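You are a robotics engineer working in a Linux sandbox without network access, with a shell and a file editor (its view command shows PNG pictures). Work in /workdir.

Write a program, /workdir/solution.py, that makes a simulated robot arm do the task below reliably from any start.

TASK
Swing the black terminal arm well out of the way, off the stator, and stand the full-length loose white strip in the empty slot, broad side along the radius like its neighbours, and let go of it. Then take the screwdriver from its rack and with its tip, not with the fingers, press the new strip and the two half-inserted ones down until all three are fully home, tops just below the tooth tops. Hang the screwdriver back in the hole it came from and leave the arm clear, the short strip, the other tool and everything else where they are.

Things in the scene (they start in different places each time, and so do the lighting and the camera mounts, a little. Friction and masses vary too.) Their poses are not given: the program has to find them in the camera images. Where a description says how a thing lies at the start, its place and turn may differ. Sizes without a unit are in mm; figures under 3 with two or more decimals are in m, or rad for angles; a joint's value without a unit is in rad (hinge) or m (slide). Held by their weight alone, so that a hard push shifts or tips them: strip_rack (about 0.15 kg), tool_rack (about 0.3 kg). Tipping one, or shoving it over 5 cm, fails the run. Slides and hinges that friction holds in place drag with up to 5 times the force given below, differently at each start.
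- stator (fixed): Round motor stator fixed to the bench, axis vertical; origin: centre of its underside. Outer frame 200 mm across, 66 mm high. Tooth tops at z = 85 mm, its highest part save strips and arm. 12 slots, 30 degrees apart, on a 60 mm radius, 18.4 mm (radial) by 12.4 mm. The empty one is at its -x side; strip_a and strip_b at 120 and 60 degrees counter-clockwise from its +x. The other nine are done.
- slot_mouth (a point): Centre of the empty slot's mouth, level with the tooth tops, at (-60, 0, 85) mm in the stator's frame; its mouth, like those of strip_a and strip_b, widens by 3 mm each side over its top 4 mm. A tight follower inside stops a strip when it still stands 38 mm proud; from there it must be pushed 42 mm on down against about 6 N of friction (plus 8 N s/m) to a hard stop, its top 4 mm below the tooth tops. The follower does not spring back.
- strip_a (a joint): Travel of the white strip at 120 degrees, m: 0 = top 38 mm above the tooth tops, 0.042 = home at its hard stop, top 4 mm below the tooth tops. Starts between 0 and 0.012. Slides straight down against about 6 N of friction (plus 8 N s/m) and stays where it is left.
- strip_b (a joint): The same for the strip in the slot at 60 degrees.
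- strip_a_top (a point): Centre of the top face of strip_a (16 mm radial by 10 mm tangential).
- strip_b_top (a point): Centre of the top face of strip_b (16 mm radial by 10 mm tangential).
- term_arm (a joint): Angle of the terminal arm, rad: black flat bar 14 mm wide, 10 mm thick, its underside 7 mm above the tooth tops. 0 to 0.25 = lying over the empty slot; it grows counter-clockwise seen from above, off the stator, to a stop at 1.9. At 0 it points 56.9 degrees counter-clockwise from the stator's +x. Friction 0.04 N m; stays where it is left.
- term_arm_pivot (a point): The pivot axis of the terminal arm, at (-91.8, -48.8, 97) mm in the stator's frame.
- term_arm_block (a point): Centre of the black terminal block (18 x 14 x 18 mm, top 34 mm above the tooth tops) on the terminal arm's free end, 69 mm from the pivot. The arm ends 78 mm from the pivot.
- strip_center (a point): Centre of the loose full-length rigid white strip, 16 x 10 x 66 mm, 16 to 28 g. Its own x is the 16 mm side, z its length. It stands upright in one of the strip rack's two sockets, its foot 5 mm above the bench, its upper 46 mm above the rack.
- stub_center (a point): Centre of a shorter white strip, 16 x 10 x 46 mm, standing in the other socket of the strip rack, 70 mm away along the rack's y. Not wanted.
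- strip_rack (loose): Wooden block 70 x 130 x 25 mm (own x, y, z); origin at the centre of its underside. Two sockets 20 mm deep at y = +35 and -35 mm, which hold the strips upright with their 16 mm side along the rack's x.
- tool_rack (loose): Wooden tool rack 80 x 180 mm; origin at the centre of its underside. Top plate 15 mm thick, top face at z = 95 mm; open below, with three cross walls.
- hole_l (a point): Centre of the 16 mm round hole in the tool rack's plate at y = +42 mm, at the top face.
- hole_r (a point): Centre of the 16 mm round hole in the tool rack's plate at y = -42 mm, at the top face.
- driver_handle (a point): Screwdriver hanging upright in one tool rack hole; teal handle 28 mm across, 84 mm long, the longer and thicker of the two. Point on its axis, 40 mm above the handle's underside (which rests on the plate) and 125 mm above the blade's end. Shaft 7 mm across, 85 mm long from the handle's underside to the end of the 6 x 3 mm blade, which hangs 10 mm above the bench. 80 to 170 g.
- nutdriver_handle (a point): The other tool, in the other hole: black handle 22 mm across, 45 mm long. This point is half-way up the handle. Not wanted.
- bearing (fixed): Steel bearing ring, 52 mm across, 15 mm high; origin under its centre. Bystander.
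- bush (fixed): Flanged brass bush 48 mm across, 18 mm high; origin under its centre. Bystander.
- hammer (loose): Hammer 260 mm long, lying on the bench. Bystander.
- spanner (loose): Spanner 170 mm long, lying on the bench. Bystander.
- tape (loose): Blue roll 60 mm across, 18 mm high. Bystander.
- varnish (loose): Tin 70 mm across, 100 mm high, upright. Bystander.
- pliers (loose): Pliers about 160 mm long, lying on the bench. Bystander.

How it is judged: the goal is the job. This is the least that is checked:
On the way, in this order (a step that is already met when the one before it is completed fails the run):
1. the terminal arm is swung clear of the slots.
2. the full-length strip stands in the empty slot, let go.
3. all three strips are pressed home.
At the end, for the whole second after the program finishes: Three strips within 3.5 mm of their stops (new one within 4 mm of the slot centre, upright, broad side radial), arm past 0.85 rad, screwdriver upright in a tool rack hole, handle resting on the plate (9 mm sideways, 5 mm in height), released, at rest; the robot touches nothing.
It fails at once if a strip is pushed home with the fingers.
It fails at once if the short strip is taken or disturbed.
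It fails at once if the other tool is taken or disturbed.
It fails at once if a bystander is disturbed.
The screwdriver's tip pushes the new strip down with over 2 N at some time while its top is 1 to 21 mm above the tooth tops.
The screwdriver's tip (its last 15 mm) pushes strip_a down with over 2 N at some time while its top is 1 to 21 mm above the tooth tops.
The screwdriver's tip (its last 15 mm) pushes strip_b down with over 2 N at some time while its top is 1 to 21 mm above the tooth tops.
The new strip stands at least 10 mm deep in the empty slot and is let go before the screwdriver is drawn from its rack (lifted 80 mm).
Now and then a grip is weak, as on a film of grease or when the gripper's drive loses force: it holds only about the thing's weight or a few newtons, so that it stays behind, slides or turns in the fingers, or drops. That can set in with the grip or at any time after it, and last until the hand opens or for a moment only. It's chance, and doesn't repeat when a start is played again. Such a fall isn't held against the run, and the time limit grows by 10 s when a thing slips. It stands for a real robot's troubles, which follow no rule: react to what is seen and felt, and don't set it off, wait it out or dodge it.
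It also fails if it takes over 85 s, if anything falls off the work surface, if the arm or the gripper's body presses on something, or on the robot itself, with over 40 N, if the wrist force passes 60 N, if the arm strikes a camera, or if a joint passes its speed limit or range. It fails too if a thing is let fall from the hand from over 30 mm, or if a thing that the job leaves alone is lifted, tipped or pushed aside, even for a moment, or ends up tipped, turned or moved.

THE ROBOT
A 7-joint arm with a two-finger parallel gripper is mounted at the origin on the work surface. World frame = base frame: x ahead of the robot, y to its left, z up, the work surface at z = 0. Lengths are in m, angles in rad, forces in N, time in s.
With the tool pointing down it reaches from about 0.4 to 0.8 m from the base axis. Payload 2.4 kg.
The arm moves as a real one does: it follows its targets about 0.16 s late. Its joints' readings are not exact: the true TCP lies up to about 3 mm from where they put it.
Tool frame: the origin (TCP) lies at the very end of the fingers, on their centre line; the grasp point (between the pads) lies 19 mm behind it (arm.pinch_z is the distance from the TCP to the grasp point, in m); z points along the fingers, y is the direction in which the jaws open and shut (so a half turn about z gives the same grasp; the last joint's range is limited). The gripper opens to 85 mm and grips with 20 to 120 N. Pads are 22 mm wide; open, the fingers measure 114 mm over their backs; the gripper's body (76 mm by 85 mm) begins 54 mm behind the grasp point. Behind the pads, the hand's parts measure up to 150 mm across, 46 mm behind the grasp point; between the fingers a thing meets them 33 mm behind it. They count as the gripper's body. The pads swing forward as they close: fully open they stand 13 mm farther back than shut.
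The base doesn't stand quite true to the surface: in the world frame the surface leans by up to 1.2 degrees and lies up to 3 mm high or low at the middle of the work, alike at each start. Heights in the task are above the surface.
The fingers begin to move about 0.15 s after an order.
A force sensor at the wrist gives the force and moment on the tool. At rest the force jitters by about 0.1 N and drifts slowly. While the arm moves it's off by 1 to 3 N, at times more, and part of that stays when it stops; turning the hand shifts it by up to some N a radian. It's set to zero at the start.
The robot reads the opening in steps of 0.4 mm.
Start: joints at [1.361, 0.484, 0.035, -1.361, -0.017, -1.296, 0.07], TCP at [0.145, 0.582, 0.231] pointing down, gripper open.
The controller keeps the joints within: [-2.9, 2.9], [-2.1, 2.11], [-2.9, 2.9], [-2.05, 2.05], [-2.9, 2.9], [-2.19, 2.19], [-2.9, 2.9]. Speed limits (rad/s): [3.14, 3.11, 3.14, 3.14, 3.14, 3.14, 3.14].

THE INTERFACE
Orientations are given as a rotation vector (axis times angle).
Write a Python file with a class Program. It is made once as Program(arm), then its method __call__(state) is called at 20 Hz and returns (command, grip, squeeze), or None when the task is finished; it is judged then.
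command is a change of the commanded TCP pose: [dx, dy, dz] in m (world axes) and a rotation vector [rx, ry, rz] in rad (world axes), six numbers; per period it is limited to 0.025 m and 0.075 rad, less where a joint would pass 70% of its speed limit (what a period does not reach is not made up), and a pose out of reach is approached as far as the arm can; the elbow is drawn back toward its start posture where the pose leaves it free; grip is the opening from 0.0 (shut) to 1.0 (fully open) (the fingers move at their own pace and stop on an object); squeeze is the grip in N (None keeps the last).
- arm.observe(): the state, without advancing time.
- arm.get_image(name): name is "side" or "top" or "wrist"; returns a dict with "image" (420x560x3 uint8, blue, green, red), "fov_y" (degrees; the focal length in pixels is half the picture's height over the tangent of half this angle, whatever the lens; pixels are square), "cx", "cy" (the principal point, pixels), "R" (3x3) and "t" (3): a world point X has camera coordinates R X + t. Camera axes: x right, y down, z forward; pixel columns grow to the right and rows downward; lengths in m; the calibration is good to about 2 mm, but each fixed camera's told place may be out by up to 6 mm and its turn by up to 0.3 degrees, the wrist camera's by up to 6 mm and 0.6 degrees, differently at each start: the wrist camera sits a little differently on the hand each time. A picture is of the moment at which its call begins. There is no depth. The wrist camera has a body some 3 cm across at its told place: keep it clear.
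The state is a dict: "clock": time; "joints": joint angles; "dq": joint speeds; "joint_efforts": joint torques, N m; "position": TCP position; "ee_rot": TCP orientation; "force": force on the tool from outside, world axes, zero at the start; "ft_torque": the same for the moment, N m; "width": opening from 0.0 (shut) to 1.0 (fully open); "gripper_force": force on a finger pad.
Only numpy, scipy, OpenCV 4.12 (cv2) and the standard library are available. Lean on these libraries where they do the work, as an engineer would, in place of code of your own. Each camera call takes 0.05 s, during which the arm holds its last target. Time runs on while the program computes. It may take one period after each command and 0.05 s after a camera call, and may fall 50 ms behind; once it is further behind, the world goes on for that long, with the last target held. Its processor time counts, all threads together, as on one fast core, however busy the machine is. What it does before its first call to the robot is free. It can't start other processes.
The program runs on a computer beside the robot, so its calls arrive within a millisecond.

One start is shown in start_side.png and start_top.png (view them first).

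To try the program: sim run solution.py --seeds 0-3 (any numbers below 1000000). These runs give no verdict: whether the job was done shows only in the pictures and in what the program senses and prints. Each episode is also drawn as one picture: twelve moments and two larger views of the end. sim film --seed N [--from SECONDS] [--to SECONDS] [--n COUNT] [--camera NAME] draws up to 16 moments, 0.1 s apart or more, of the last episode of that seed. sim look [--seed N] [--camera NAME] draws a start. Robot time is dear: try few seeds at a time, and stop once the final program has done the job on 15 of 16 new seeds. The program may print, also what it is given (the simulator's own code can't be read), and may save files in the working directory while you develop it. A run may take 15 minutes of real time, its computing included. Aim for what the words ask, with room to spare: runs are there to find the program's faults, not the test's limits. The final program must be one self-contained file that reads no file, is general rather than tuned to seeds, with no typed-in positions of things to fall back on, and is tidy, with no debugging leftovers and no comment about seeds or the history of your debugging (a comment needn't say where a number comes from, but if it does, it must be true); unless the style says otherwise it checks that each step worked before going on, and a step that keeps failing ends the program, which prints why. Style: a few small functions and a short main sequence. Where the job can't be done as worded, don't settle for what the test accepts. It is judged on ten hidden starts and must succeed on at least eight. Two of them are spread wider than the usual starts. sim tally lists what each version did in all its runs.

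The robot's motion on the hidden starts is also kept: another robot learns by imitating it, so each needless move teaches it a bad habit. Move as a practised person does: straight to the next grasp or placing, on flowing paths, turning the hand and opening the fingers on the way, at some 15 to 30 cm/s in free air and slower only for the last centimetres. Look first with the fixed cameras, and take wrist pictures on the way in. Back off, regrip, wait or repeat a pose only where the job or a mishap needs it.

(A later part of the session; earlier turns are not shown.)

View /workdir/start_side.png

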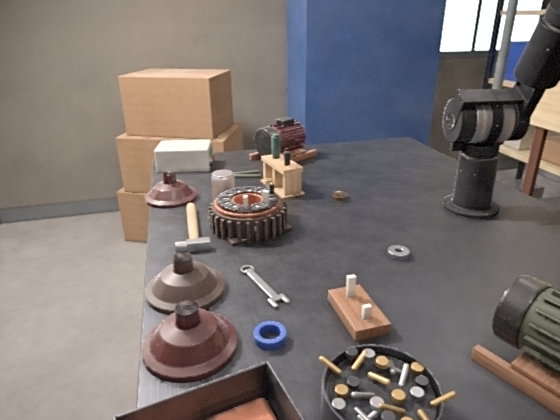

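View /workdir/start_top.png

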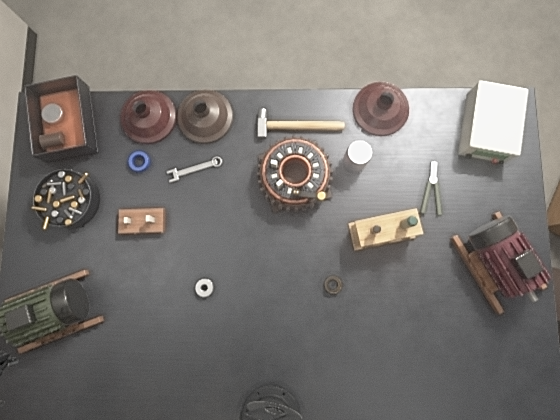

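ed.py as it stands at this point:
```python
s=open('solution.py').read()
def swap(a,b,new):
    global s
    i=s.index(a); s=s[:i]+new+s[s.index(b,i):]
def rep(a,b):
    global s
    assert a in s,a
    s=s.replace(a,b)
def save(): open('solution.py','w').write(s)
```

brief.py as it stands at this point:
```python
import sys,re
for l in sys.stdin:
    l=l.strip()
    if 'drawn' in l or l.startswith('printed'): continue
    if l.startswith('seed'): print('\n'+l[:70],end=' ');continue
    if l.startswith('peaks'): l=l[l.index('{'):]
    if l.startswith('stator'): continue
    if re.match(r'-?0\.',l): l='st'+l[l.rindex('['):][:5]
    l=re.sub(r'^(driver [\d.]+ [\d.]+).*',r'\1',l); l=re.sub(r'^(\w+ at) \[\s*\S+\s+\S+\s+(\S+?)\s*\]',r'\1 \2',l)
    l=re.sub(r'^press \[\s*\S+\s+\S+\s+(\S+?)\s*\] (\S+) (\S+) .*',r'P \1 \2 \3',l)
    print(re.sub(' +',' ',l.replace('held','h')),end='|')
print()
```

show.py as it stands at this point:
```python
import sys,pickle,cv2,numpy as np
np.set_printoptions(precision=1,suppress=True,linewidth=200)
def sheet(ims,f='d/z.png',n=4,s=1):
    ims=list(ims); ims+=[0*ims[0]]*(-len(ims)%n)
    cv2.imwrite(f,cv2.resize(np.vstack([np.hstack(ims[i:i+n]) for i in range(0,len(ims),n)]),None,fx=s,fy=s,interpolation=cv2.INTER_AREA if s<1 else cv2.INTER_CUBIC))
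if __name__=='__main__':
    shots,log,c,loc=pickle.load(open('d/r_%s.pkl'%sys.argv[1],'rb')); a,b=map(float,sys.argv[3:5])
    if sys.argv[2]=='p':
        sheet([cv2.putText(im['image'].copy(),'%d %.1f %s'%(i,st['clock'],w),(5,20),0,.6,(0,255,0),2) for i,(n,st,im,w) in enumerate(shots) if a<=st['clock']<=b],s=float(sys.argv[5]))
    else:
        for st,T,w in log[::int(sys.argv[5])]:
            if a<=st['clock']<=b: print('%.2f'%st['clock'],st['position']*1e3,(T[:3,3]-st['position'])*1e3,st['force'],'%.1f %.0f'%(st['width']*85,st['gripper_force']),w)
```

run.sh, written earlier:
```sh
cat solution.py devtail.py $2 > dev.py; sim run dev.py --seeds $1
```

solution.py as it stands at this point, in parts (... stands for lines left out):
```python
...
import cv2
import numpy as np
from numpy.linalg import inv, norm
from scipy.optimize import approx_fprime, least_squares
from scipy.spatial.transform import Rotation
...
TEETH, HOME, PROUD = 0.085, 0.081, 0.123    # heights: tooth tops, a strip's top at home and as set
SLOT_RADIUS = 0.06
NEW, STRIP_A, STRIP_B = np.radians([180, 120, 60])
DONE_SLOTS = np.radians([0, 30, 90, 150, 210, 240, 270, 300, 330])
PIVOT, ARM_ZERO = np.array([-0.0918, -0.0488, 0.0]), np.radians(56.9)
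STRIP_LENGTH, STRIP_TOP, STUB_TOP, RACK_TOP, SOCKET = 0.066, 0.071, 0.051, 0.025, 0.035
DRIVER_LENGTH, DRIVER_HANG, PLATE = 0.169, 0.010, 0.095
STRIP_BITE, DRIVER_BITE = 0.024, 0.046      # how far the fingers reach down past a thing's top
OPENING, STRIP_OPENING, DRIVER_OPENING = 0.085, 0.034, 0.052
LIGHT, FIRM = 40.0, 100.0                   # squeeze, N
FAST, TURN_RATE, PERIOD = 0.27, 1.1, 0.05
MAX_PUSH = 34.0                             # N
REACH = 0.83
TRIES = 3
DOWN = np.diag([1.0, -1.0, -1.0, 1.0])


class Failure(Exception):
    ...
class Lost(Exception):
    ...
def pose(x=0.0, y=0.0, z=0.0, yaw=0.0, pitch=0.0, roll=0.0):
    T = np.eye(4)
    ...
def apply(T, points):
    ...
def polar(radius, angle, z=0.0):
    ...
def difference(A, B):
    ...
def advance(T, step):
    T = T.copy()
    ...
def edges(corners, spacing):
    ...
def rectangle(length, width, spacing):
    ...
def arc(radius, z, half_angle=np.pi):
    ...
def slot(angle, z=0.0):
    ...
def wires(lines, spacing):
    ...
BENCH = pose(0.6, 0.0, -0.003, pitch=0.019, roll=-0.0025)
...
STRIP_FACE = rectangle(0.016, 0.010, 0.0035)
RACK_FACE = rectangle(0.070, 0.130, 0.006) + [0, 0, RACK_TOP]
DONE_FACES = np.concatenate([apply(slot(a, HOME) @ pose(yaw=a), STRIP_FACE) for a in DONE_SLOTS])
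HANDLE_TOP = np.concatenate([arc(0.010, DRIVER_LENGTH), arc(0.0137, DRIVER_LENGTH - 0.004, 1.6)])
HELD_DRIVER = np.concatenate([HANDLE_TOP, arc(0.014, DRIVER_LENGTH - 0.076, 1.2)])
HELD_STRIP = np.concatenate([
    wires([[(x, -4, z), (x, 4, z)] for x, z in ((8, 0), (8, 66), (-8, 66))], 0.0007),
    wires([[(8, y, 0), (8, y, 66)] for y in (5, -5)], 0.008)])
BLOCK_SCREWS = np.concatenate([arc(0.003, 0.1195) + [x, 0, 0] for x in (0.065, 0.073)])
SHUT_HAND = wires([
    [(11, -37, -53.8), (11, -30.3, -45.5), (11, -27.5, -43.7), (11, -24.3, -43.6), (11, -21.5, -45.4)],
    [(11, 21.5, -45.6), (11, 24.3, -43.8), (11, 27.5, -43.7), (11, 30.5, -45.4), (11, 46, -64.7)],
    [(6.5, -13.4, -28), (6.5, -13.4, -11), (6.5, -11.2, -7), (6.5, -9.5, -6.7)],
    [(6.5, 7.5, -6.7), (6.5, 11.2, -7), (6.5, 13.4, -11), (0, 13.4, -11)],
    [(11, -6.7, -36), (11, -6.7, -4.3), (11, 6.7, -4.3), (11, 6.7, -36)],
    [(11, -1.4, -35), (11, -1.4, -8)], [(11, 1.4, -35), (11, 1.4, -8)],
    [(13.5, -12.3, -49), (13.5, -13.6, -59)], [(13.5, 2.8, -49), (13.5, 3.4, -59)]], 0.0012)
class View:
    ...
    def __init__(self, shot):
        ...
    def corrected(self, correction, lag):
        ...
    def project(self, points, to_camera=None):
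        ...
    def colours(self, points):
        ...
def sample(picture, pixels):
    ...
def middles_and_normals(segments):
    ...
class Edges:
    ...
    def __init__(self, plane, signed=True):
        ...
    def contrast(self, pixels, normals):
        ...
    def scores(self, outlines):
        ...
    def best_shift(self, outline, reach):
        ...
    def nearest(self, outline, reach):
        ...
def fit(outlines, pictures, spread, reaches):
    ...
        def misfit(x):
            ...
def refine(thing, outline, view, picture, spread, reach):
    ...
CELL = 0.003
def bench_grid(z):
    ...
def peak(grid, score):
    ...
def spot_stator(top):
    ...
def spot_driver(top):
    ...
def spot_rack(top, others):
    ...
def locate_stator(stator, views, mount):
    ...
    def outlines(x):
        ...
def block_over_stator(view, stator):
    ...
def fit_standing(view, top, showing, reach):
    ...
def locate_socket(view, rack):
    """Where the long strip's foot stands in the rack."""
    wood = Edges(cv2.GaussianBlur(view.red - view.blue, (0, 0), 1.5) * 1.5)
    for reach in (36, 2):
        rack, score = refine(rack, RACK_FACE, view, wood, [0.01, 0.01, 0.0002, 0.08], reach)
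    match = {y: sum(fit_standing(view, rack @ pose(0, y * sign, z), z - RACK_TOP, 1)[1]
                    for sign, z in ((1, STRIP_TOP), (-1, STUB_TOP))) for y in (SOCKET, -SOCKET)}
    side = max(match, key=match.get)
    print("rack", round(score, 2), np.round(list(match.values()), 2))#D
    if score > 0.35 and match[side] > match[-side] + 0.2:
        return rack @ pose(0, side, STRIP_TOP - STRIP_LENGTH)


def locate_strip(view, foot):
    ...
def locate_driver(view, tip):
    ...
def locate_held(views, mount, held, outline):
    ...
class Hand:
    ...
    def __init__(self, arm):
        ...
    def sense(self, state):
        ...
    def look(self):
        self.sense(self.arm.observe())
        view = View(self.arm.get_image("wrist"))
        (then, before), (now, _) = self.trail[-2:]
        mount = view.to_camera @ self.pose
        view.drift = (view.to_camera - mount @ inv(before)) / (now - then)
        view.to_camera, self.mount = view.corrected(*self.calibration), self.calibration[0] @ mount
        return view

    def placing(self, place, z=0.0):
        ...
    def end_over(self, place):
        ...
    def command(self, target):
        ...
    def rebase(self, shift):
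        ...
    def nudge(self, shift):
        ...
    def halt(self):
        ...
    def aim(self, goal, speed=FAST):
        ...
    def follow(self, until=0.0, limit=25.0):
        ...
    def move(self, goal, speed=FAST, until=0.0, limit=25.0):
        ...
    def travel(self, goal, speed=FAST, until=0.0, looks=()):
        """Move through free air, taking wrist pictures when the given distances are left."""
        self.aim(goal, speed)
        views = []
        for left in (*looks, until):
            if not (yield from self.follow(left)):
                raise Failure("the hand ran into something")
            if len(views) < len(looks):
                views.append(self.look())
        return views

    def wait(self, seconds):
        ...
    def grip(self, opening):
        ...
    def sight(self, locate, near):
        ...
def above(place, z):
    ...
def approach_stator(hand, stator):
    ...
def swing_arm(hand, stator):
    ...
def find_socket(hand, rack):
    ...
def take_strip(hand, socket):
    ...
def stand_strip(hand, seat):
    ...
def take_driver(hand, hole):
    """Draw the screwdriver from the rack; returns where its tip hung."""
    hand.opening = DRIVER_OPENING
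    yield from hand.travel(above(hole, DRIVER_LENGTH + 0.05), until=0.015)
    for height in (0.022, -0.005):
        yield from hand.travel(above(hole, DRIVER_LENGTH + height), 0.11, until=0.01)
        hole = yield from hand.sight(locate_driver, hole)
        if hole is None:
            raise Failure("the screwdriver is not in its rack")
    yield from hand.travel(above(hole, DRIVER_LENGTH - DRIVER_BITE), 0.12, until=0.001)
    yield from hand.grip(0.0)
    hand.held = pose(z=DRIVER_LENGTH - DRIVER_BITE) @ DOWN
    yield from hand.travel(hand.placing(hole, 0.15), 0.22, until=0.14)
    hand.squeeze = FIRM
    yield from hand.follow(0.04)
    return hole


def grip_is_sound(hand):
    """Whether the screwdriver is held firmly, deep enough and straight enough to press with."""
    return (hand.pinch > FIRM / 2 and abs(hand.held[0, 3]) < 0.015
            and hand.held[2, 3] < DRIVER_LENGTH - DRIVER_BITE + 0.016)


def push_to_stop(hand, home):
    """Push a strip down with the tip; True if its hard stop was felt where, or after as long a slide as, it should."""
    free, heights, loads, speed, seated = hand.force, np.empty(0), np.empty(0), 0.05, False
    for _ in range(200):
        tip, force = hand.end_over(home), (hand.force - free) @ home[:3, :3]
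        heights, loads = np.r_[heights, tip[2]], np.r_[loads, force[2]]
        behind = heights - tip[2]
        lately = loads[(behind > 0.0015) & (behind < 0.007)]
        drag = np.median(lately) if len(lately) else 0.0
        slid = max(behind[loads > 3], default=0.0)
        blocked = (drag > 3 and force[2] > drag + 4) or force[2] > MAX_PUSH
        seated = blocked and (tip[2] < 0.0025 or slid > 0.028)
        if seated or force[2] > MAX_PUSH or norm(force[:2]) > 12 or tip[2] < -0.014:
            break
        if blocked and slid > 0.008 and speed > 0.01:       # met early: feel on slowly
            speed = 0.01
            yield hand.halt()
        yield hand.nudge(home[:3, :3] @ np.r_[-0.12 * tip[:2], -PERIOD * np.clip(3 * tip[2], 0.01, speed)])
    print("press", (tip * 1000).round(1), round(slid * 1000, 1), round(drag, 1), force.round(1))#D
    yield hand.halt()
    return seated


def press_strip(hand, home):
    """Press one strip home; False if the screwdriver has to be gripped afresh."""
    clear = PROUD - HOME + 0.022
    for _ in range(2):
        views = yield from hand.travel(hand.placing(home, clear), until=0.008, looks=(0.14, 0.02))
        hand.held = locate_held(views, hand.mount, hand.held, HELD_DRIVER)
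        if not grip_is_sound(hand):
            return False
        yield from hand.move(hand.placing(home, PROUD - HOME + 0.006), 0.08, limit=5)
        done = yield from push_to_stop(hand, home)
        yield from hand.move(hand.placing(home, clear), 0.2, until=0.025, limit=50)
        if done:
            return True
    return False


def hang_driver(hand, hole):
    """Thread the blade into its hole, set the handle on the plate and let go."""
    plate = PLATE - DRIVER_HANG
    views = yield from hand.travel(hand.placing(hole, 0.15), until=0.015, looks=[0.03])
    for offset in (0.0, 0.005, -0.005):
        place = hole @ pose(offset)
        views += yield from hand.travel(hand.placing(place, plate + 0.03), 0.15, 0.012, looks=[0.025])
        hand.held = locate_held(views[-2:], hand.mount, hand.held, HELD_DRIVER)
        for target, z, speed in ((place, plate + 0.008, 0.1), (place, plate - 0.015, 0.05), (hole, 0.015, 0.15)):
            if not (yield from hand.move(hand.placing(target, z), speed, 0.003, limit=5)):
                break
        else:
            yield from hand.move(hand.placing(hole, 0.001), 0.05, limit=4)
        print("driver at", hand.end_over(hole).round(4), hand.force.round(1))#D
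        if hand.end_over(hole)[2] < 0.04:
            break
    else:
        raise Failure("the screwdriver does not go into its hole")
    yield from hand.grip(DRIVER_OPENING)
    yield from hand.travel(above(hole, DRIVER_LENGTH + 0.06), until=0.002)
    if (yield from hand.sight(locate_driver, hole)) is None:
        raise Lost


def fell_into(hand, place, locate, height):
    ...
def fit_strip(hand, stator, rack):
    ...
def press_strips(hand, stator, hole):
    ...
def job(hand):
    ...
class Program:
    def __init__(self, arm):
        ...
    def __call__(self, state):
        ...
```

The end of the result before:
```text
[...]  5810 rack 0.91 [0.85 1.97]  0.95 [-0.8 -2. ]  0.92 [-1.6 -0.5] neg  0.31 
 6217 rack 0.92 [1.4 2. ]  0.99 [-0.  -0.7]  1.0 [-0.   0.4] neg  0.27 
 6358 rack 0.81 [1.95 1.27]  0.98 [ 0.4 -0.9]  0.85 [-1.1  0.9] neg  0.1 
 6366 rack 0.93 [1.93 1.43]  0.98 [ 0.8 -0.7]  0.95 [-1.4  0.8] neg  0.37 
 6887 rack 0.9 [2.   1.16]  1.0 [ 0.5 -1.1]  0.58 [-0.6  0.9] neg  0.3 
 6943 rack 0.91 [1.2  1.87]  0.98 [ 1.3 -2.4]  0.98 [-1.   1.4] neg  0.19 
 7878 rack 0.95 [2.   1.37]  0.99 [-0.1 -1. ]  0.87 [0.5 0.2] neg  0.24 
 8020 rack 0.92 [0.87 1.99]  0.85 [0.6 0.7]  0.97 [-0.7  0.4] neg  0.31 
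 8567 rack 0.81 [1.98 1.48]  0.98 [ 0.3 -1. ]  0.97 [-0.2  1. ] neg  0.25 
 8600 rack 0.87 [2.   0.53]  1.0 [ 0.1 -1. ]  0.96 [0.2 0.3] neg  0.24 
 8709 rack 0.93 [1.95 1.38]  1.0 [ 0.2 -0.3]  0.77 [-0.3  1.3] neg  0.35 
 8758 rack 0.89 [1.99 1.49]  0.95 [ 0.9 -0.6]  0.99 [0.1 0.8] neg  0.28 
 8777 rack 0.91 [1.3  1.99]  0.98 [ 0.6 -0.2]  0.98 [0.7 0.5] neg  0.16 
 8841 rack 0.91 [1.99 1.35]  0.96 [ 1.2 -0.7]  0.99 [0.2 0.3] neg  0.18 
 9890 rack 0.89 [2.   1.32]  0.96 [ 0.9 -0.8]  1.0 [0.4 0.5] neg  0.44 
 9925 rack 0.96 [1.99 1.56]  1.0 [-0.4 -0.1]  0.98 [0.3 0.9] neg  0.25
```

```bash
cd /workdir; python3 - <<'E'
from ed import *
swap("def push_to_stop","def press_strip(",'''def push_to_stop(hand, home):
    """Push a strip down with the tip; True once its hard stop is felt as a rise over the sliding friction.

    If the tool may have slid in the fingers, the stop only counts after a full slide and when felt twice.
    """
    free, heights, loads = hand.force, np.empty(0), np.empty(0)
    drag, met_at, firm, seated = 0.0, np.inf, True, False
    for _ in range(200):
        tip, force = hand.end_over(home), (hand.force - free) @ home[:3, :3]
        heights, loads = np.r_[heights, tip[2]], np.r_[loads, force[2]]
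        behind = heights - tip[2]
        lately = loads[(behind > 0.0015) & (behind < 0.008)]
        drag = max(drag, np.median(lately) if len(lately) > 2 and met_at - tip[2] > 0.01 else 0.0)
        slid = max(behind[loads > 3], default=0.0)
        firm = firm and hand.pinch > FIRM / 2
        feeling = met_at - tip[2] < 0.002
        if force[2] > (min(drag + 4, MAX_PUSH) if drag > 3 else MAX_PUSH):
            seated = (firm and abs(tip[2]) < 0.0025) or (feeling and (slid > 0.027 or tip[2] < 0))
            if seated or (feeling and force[2] > MAX_PUSH):
                break
            if not feeling:
                met_at = tip[2]
                yield hand.halt()
                yield from hand.wait(0.2)
                continue
        if norm(force[:2]) > 12 or tip[2] < -0.014:
            break
        speed = 0.01 if feeling else np.clip(3 * tip[2], 0.01, 0.05)
        yield hand.nudge(home[:3, :3] @ np.r_[-0.12 * tip[:2], -PERIOD * speed])
    print("press", (tip * 1000).round(1), round(slid * 1000, 1), f"{drag:.1f},{seated},{met_at:.4f}", force.round(1))#D
    yield hand.halt()
    return seated


''')
rep("hand.placing(hole, 0.15), 0.22, until=0.14","hand.placing(hole, DRIVER_LIFT), 0.22, until=DRIVER_LIFT - 0.01")
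rep("hand.placing(hole, 0.15)","hand.placing(hole, DRIVER_LIFT)")
rep("OPENING, STRIP_OPENING","DRIVER_LIFT = 0.165                         # takes the tip well over the other tool's handle\nOPENING, STRIP_OPENING")
rep("score > 0.35 and match[side] > match[-side] + 0.2","score > 0.45 and match[side] > max(match[-side] + 0.2, 1.3)")
rep('''        return view

    def placing''','''        self.strokes = [(step, shares[1:] or shares) for step, shares in self.strokes]   # it took a period
        return view

    def placing''')
save()
E
(sh run.sh 34; sh run.sh 38; sh run.sh 42-49) | tee d/o3.txt | python3 brief.py
```

```text

seed 34: ran (30.77 s, 0.17 s of it while the program computed) {'wrist_N': 19.73, 'joint_speed': 0.37}|st[0.78|block 0.32|rack 0.84 [2. 1.24]|strip 0.97 [ 1.2 -0.6]|h 0.65 0.65 [-0.6 0. -0. ]|strip at 0.0055 [ 0.1 0.2 -0.2]|strip 0.95 [-0.1 0.4]|driver 0.91 0.64|driver 0.81 0.64|h 0.4 0.4 [0. 0. 1.]|P -0.4 41.5 7.2,True,inf|h 0.46 0.46 [-1.4 0. 1. ]|P -0.3 31.3 12.7,True,inf|h 0.45 0.45 [-1.4 0. 1. ]|P -0.3 29.2 12.6,True,inf|h 0.5 0.5 [0. 0. 1.]|driver at 0.0054 [ 0.3 0.1 -1.5]|driver 0.88 0.64|d/r_6772.pkl 29.425 WEAK [] [] 0|1 run|
seed 38: ran (39.62 s, 0.12 s of it while the program computed) {'wrist_N': 20.7, 'joint_speed': 0.32}|st[0.84|block 0.31|rack 0.93 [1.96 1.33]|strip 0.97 [ 1.6 -1.2]|h 0.72 0.72 [-0.6 0. -0. ]|strip at 0.0056 [ 0.5 0.3 -0.1]|strip 0.96 [-0.4 0.6]|driver 0.85 0.57|driver 0.72 0.51|h 0.49 0.49 [-1.4 0. 2. ]|P 0.8 40.7 5.9,True,inf|h 0.53 0.53 [-1.4 0. 2. ]|P 11.3 27.1 7.7,True,0.0122|h 0.48 0.48 [-1.4 0. 1. ]|P 0.9 35.5 12.1,True,inf|h 0.6 0.6 [1.4 0. 1. ]|driver at 0.0055 [ 0.4 -0.3 -0.8]|driver 0.86 0.55|d/r_6006.pkl 38.2667 WEAK [] [] 0|1 run|
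seed 42: ran (48.23 s, 0.13 s of it while the program computed) {'wrist_N': 13.09, 'joint_speed': 0.27}|st[0.73|block 0.25|rack 0.89 [1.26 2. ]|strip 1.0 [ 1. -0.4]|h 0.69 0.69 [-1.1 0. -0. ]|strip at 0.0056 [ 1.3 -0.1 0. ]|strip 1.0 [-0.2 0.8]|driver 0.83 0.69|driver 0.77 0.66|h 0.6 0.6 [0. 0. 1.]|P 1.3 42.3 6.6,True,inf|h 0.61 0.61 [0. 0. 1.]|P 10.5 28.0 3.2,True,0.0110|h 0.61 0.61 [0. 0. 1.]|P 12. 27.6 6.0,True,0.0127|h 0.51 0.51 [1.4 0. 1. ]|driver at 0.0055 [ 0.3 -0.5 -1.1]|driver 0.84 0.69|d/r_9948.pkl 46.8833 WEAK [] [] 0|
seed 43: ran (41.03 s, 0.23 s of it while the program computed) {'wrist_N': 19.09, 'joint_speed': 0.31}|st[0.92|block 0.33|rack 0.91 [2. 0.26]|strip 0.91 [ 0.4 -0. ]|h 0.74 0.74 [-0.6 0. -1. ]|strip at 0.0055 [ 0.1 -0.4 -0.3]|strip 0.71 [-0.2 0.6]|driver 0.81 0.72|driver 0.74 0.73|h 0.72 0.72 [1.4 0. 2. ]|P 0.6 40.9 6.8,True,inf|h 0.81 0.81 [0. 0. 2.]|P 8.8 28.0 6.1,True,0.0094|h 0.78 0.78 [0. 0. 2.]|P 0.7 41.4 12.2,True,inf|h 0.56 0.56 [0. 0. 2.]|driver at 0.0055 [ 0.1 -0.3 -1.6]|driver 0.77 0.72|d/r_8237.pkl 39.675 WEAK [] [] 0|
seed 44: ran (31.99 s, 0.19 s of it while the program computed) {'wrist_N': 21.28, 'joint_speed': 0.23}|st[0.72|block 0.28|rack 0.82 [1.04 1.94]|strip 0.99 [1.7 0.1]|h 0.69 0.69 [ 0. 0. -2.]|strip at 0.0055 [-0. 0. -0.5]|strip 0.96 [-1.2 0.9]|driver 0.89 0.7|driver 0.77 0.68|h 0.59 0.59 [-1.4 0. 1. ]|P 0.7 40.6 6.4,True,inf|h 0.68 0.68 [-1.4 0. 1. ]|P 0.9 32.6 8.5,True,inf|h 0.62 0.62 [-1.4 0. 1. ]|P 0.7 41.0 12.6,True,inf|h 0.61 0.61 [-1.4 0. 1. ]|driver at 0.0055 [-0.1 -0.2 -1.6]|driver 0.88 0.66|d/r_0383.pkl 30.6417 WEAK [] [] 0|
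seed 45: ran (48.19 s, 0.19 s of it while the program computed) {'wrist_N': 12.76, 'joint_speed': 0.3}|st[0.87|block 0.39|rack 0.86 [2. 0.04]|strip 0.99 [ 1.1 -0.4]|h 0.57 0.56 [5.2 0. 0.8]|strip at 0.0055 [-0.1 -0.2 -0.3]|strip 0.94 [0.1 0.9]|driver 0.84 0.78|driver 0.77 0.81|h 0.44 0.44 [1.4 0. 2. ]|P 1.4 42.4 6.4,True,inf|h 0.53 0.53 [1.4 0. 2. ]|P 3.5 28.0 6.2,True,0.0043|h 0.58 0.58 [1.4 0. 2. ]|P 9.6 27.3 6.2,True,0.0111|h 0.47 0.47 [1.4 0. 2. ]|driver at 0.0054 [ 0.2 -0.1 -1.4]|driver 0.87 0.78|d/r_5812.pkl 46.8417 WEAK [(10.0, 17, ['take_strip']), (10.1, 6, ['take_strip'])] [(13.8, 5, ['stand_strip'])] 75|
seed 46: ran (39.18 s, 0.12 s of it while the program computed) {'wrist_N': 21.72, 'joint_speed': 0.3}|st[0.9 |block 0.3|rack 0.88 [0.52 2. ]|strip 1.0 [ 0.6 -0.5]|h 0.71 0.71 [1.2 0. 2. ]|strip at 0.0055 [-0.2 -0.1 -0.6]|strip 0.98 [0.7 0.9]|driver 0.58 0.8|driver 0.57 0.77|h 0.6 0.6 [0. 0. 1.]|P 0.9 40.9 6.4,True,inf|h 0.47 0.44 [2.8 0. 1. ]|P 5.9 28.0 6.7,True,0.0068|h 0.54 0.54 [0. 0. 1.]|P 1. 32.7 12.7,True,inf|h 0.58 0.58 [0. 0. 1.]|driver at 0.0054 [ 0.1 -0. -1.7]|driver 0.57 0.79|d/r_6241.pkl 37.825 WEAK [(9.5, 15, ['take_strip']), (9.6, 9, ['take_strip'])] [(12.7, 9, ['stand_strip'])] 63|
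seed 47: ran (39.66 s, 0.16 s of it while the program computed) {'wrist_N': 19.66, 'joint_speed': 0.4}|st[0.72|block 0.45|rack 0.78 [1.69 1.17]|strip 0.94 [-0.8 0. ]|h 0.74 0.74 [ 0. 0. -4.]|strip at 0.0056 [ 1.5 0.5 -0.3]|strip 0.92 [-1.3 1.6]|driver 0.91 0.74|driver 0.78 0.73|h 0.59 0.59 [-1.4 0. 1. ]|P 0.6 41.0 6.5,True,inf|h 0.65 0.65 [0. 0. 2.]|P 6.5 27.8 6.0,True,0.0071|h 0.64 0.64 [-1.4 0. 1. ]|P 0.7 36.1 12.8,True,inf|h 0.64 0.64 [-1.4 0. 1. ]|driver at 0.0054 [-0.2 0.4 -1.3]|driver 0.89 0.66|d/r_7905.pkl 38.3083 WEAK [] [] 0|
seed 48: ran (40.13 s, 0.18 s of it while the program computed) {'wrist_N': 18.77, 'joint_speed': 0.29}|st[0.84|block 0.23|rack 0.92 [2. 1.2]|strip 0.97 [0.2 0.2]|h 0.82 0.82 [-0.5 0. -2. ]|strip at 0.0055 [-0.2 -0.1 -0.6]|strip 0.95 [-0.7 0.7]|driver 0.93 0.66|driver 0.86 0.56|h 0.54 0.54 [0. 0. 2.]|P 0.8 40.7 6.3,True,inf|h 0.49 0.49 [0. 0. 2.]|P 12.4 27.1 6.6,True,0.0141|h 0.5 0.5 [-1.4 0. 1. ]|P 0.9 37.9 9.7,True,inf|h 0.56 0.56 [0. 0. 2.]|driver at 0.0055 [-0.3 -0. -1.2]|driver 0.91 0.7|d/r_6278.pkl 38.7833 WEAK [] [] 0|
seed 49: ran (39.69 s, 0.14 s of it while the program computed) {'wrist_N': 21.03, 'joint_speed': 0.33}|st[0.84|block 0.41|rack 0.75 [1.86 1.16]|strip 0.94 [ 0.8 -0.4]|h 0.67 0.67 [ 0.5 0. -3. ]|strip at 0.0055 [-0.2 0.5 -0.2]|strip 0.93 [-0.1 0.7]|driver 0.77 0.64|driver 0.77 0.62|h 0.58 0.58 [-1.4 0. -0. ]|P 0.8 40.8 6.4,True,inf|h 0.55 0.55 [0. 0. 1.]|P 4.3 27.1 6.4,True,0.0061|h 0.57 0.57 [0. 0. 1.]|P 1. 35.2 13.0,True,inf|h 0.59 0.59 [-1.4 0. 1. ]|driver at 0.0055 [ 0. 0.3 -1.5]|driver 0.76 0.67|d/r_9384.pkl 38.3417 WEAK [] [] 0|8 run|
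```

```bash
cd /workdir; python3 - <<'E'
from ed import *
swap("def push_to_stop","def press_strip(",'''def push_to_stop(hand, home):
    """Push a strip down with the tip; True once its hard stop is felt as a rise over the sliding friction.

    A rise at the wrong depth, or after a weak grip, is in doubt: then the stop must bear the whole push.
    """
    free, heights, loads = hand.force, np.empty(0), np.empty(0)
    drag, firm, in_doubt, seated = 0.0, True, False, False
    for _ in range(240):
        tip, force = hand.end_over(home), (hand.force - free) @ home[:3, :3]
        heights, loads = np.r_[heights, tip[2]], np.r_[loads, force[2]]
        if len(loads) > 3 and np.ptp(loads[-4:]) < 1.5 and heights[-4] - tip[2] > 0.001:
            drag = max(drag, loads[-4:].mean())
        firm = firm and hand.pinch > FIRM / 2
        if force[2] > MAX_PUSH:
            seated = tip[2] < 0.0025 or heights[loads > 3].max() - tip[2] > 0.027
            break
        if 3 < drag < force[2] - 4 and not in_doubt:
            seated = firm and abs(tip[2]) < 0.0028
            if seated:
                break
            in_doubt = True
            yield hand.halt()
        if norm(force[:2]) > 12 or tip[2] < -0.014:
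            break
        speed = 0.012 if in_doubt else np.clip(3 * tip[2], 0.01, 0.05)
        if force[2] > max(drag + 4, 20):
            speed = 0.005
        yield hand.nudge(home[:3, :3] @ np.r_[-0.12 * tip[:2], -PERIOD * speed])
    print("press", (tip * 1000).round(1), round((heights[loads > 3].max(initial=0) - tip[2]) * 1000, 1), f"{drag:.1f},{seated},{in_doubt}", force.round(1))#D
    yield hand.halt()
    return seated


''')
rep("MAX_PUSH = 34.0","MAX_PUSH = 33.0")
save()
E
cat > fake1.py <<'E'
_push=push_to_stop; _n=[0]
def push_to_stop(hand,home):
    # misjudge the depth, as after an unnoticed slide of the tool
    dz=(-0.006,0.006,-0.012)[_n[0]%3]; _n[0]+=1
    return (yield from _push(hand,home@pose(z=dz)))
E
(sh run.sh 42 fake1.py; sh run.sh 45-48) | tee d/o4.txt | python3 brief.py
```

```text

seed 42: ran (34.06 s, 0.16 s of it while the program computed) {'wrist_N': 42.6, 'joint_speed': 0.27}|st[0.73|block 0.25|rack 0.89 [1.26 2. ]|strip 0.99 [ 0.9 -0.5]|h 0.69 0.69 [-1.1 0. -0. ]|strip at 0.0056 [1.3 0.1 0. ]|strip 1.0 [-0.3 0.7]|driver 0.83 0.69|driver 0.77 0.67|h 0.59 0.59 [0. 0. 1.]|P 6. 43.6 6.7,True,True|h 0.6 0.6 [0. 0. 1.]|P -5. 35.9 12.1,True,True|h 0.6 0.6 [0. 0. 1.]|P 12.9 38.7 12.7,True,False|d/r_9948.pkl 27.2583 WEAK [] [] 0|h 0.51 0.51 [1.4 0. 1. ]|driver at 0.0055 [ 0.1 0.2 -1.4]|driver 0.84 0.7|d/r_9948.pkl 32.7083 WEAK [] [] 0|1 run|
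seed 45: ran (34.78 s, 0.13 s of it while the program computed) {'wrist_N': 20.63, 'joint_speed': 0.31}|st[0.87|block 0.39|rack 0.86 [2. 0.05]|strip 0.99 [ 1.1 -0.4]|The strip slipped out of the fingers.|strip 1.0 [ 0.2 -1.3]|h 0.68 0.68 [-0.6 0. 1. ]|strip at 0.0055 [-0.1 -0.1 -0.2]|strip 0.88 [-0.5 0.9]|driver 0.85 0.8|driver 0.76 0.8|h 0.45 0.45 [1.4 0. 2. ]|P 1.4 40.4 6.5,True,False|h 0.54 0.54 [1.4 0. 2. ]|P 1.5 29.9 12.5,True,False|h 0.58 0.58 [0. 0. 2.]|P 1.5 35.4 12.3,True,False|h 0.47 0.47 [1.4 0. 2. ]|driver at 0.0054 [-0. 0.2 -1.4]|driver 0.86 0.78|d/r_5812.pkl 33.4333 WEAK [(10.0, 18, ['take_strip']), (10.0, 3, ['take_strip'])] [(10.2, 0, ['take_strip'])] 6|
seed 46: ran (40.13 s, 0.12 s of it while the program computed) {'wrist_N': 32.51, 'joint_speed': 0.32}|st[0.9 |block 0.3|rack 0.88 [0.51 2. ]|strip 1.0 [ 0.6 -0.6]|h 0.71 0.71 [-1.2 0. 1. ]|strip at 0.0055 [-0.2 -0.1 -0.6]|strip 0.97 [-0.7 0.6]|driver 0.57 0.8|driver 0.57 0.77|h 0.58 0.58 [0. 0. 1.]|h 0.6 0.6 [0. 0. 1.]|driver at 0.0055 [-0.1 -0. -1.4]|driver 0.57 0.78|Gripping the screwdriver afresh.|driver 0.58 0.8|driver 0.59 0.75|h 0.54 0.51 [-2.8 0. 4. ]|P 3.2 43.2 6.3,True,True|h 0.49 0.26 [4.3 0. 4.9]|P -0.4 32.4 12.1,True,False|h 0.55 0.54 [-2.9 0. 0.1]|P -0.4 32.0 12.2,True,False|h 0.6 0.58 [-2.9 0. 0.1]|driver at 0.0054 [-0.2 -0.2 -1.6]|driver 0.59 0.81|d/r_6241.pkl 38.775 WEAK [(25.7, 17, ['press_strip']), (25.8, 11, ['press_strip'])] [] 2|
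seed 47: ran (31.62 s, 0.07 s of it while the program computed) {'wrist_N': 19.42, 'joint_speed': 0.4}|st[0.72|block 0.44|rack 0.78 [1.7 1.17]|strip 0.95 [-0.6 0. ]|h 0.75 0.73 [ 0. 0. -4.]|strip at 0.0059 [-0.5 0.4 5.2]|strip 0.89 [1.7 0.7]|driver 0.91 0.74|driver 0.78 0.75|h 0.59 0.59 [-1.4 0. 1. ]|P 0.6 38.1 6.3,True,False|h 0.64 0.64 [0. 0. 2.]|P 0.7 33.6 12.6,True,False|h 0.62 0.62 [-1.4 0. 1. ]|P 0.7 36.1 12.6,True,False|h 0.65 0.65 [-1.4 0. 1. ]|driver at 0.0054 [ 0.1 0.1 -0.9]|driver 0.89 0.64|d/r_7905.pkl 30.275 WEAK [(10.3, 6, ['stand_strip']), (10.4, 2, ['stand_strip'])] [] 2|
seed 48: ran (41.99 s, 0.14 s of it while the program computed) {'wrist_N': 19.69, 'joint_speed': 0.29}|st[0.84|block 0.23|rack 0.92 [2. 1.2]|strip 0.97 [0.2 0.3]|h 0.8 0.8 [-0.5 0. -2. ]|strip at 0.0055 [-0.2 -0.2 -0.5]|strip 0.94 [-0.6 0.7]|driver 0.92 0.66|driver 0.87 0.53|h 0.55 0.55 [-1.4 0. 1. ]|h 0.52 0.52 [-1.4 0. 1. ]|driver at 0.0055 [-0.1 -0. -1.3]|driver 0.92 0.71|Gripping the screwdriver afresh.|driver 0.93 0.7|driver 0.89 0.56|h 0.58 0.58 [0. 0. 2.]|P 1.1 42.5 6.7,True,False|h 0.54 0.54 [0. 0. 2.]|P 1.4 39.9 12.9,True,False|h 0.55 0.55 [0. 0. 2.]|P 1.4 37.5 9.5,True,False|h 0.58 0.58 [0. 0. 2.]|driver at 0.0055 [-0.2 0. -0.6]|driver 0.92 0.71|d/r_6278.pkl 40.6417 WEAK [] [] 0|4 run|
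```

```bash
cd /workdir; python3 show.py 6278 l 16.3 22 8; python3 show.py 6241 l 16.3 21 8; cat > t14.py <<'E'
import pickle,numpy as np,cv2
shots,log,c,loc=pickle.load(open('d/r_7905.pkl','rb'))
t=np.array([l[0]['clock'] for l in log]); p=np.array([l[0]['position'] for l in log]); v=np.linalg.norm(np.diff(p,axis=0),axis=1)/np.diff(t)
im=np.full((420,1600,3),255,'u1'); im[400::-100]=200; im[:,::50]=220
cv2.polylines(im,[np.c_[t[1:]*50,400-v*1000].astype('i4')],0,(255,0,0)); cv2.polylines(im,[np.c_[t*50,400-p[:,2]*1000].astype('i4')],0,(0,0,255)); cv2.imwrite('d/z.png',im)
E
python3 t14.py; cp $(ls -t pics/*_47.png | head -1) d/f.png
```

View /workdir/d/z.png

View /workdir/d/f.png

```text
16.59 [ 492.7 -360.4  136.4] [ 0.3 -0.7 -3.5] [ 0.   0.1 -0.7] 52.2 0 press_strips/take_driver/grip/wait
16.99 [ 493.4 -361.   133.2] [-0.3 -0.1  6. ] [-0.1 -0.3  2.6] 27.1 40 press_strips/take_driver/travel/follow
17.39 [ 493.6 -360.4  176.8] [ 1.1 -0.5 44.1] [ 0.2 -0.5 -1.5] 27.1 39 press_strips/take_driver/follow
17.79 [ 495.7 -360.2  264.5] [ 2.8 11.8 30.2] [-0.8 -0.7 -1. ] 27.1 36 press_strips/press_strip/travel/follow
18.19 [ 507.4 -301.4  293.6] [10.6 53.1 -4.8] [-0.9 -1.1 -0.7] 27.1 36 press_strips/press_strip/travel/follow
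18.59 [ 528.2 -195.4  285.6] [10.4 53.  -5.3] [-1.  -0.2 -0.8] 27.1 36 press_strips/press_strip/travel/follow
19.04 [550.4 -80.4 276.6] [11.4 57.  -6. ] [-0.6 -1.4 -1.2] 27.1 36 press_strips/press_strip/travel/follow
19.49 [571.5  33.5 267.1] [ 4.  14.  -2.3] [-0.2  0.3 -1.5] 27.1 36 press_strips/hang_driver/travel/follow
19.89 [569.6  15.7 267.6] [-10.4 -52.2   4.1] [ 0.1  0.2 -0.8] 27.1 36 press_strips/hang_driver/travel/follow
20.29 [549.5 -89.5 276. ] [-10.9 -53.    4.3] [-0.7  0.  -1.1] 27.1 36 press_strips/hang_driver/travel/follow
20.69 [ 528.2 -195.1  285.4] [-10.2 -53.2   3.4] [-0.8 -0.3 -1.2] 27.1 36 press_strips/hang_driver/travel/follow
21.09 [ 507.5 -300.7  294. ] [-10.3 -54.4   3.5] [-0.3 -0.1 -0.9] 27.1 36 press_strips/hang_driver/travel/follow
21.54 [ 496.4 -360.7  287. ] [ -1.1  -0.2 -33.5] [-0.1 -0.4 -0.7] 27.1 36 press_strips/hang_driver/travel/follow
21.99 [ 495.6 -360.1  237.3] [ -0.9  -0.8 -13. ] [-0.4 -0.2 -1.4] 27.1 36 press_strips/hang_driver/move/follow
16.57 [ 434.5 -223.4  140.3] [ 2.4 -1.7 37.4] [-0.2  0.5 -2.8] 27.1 40 press_strips/take_driver/follow
16.98 [ 437.9 -224.   221.1] [ 0.7 -0.8 44.6] [-0.2  0.3 -2.1] 27.1 40 press_strips/take_driver/follow
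17.38 [ 450.7 -216.5  293.4] [35.9 29.7 -3. ] [-1.7 -0.6  0.1] 27.1 40 press_strips/press_strip/travel/follow
17.82 [ 535.4 -147.6  282.4] [46.  36.6 -8.6] [-0.8 -0.6 -0.7] 27.1 40 press_strips/press_strip/travel/follow
18.27 [626.  -74.7 265.9] [11.7  8.9 -2. ] [ 0.1 -0.1 -1.3] 27.1 40 press_strips/hang_driver/travel/follow
18.68 [611.9 -84.9 268.3] [-41.  -34.5   7.4] [ 0.2  0.6 -1.1] 27.1 40 press_strips/hang_driver/travel/follow
19.07 [ 529.1 -152.2  284.3] [-42.5 -34.6   6.1] [-0.2 -0.2 -1.7] 27.1 40 press_strips/hang_driver/travel/follow
19.52 [ 447.  -218.   298.5] [ -8.   -6.8 -10.9] [-0.5 -1.2 -1.3] 27.1 40 press_strips/hang_driver/travel/follow
19.98 [ 438.5 -224.6  256.6] [ -0.4  -0.3 -18.9] [ 0.4  0.3 -1.2] 27.1 40 press_strips/hang_driver/move/follow
20.38 [ 438.  -224.6  225.4] [ -0.3  -0.3 -10.2] [-0.1  0.1 -1. ] 27.1 40 press_strips/hang_driver/move/follow
20.77 [ 437.7 -224.4  205.9] [ -0.5  -0.6 -14.4] [-0.3  0.2 -1. ] 27.1 40 press_strips/hang_driver/move/follow
```

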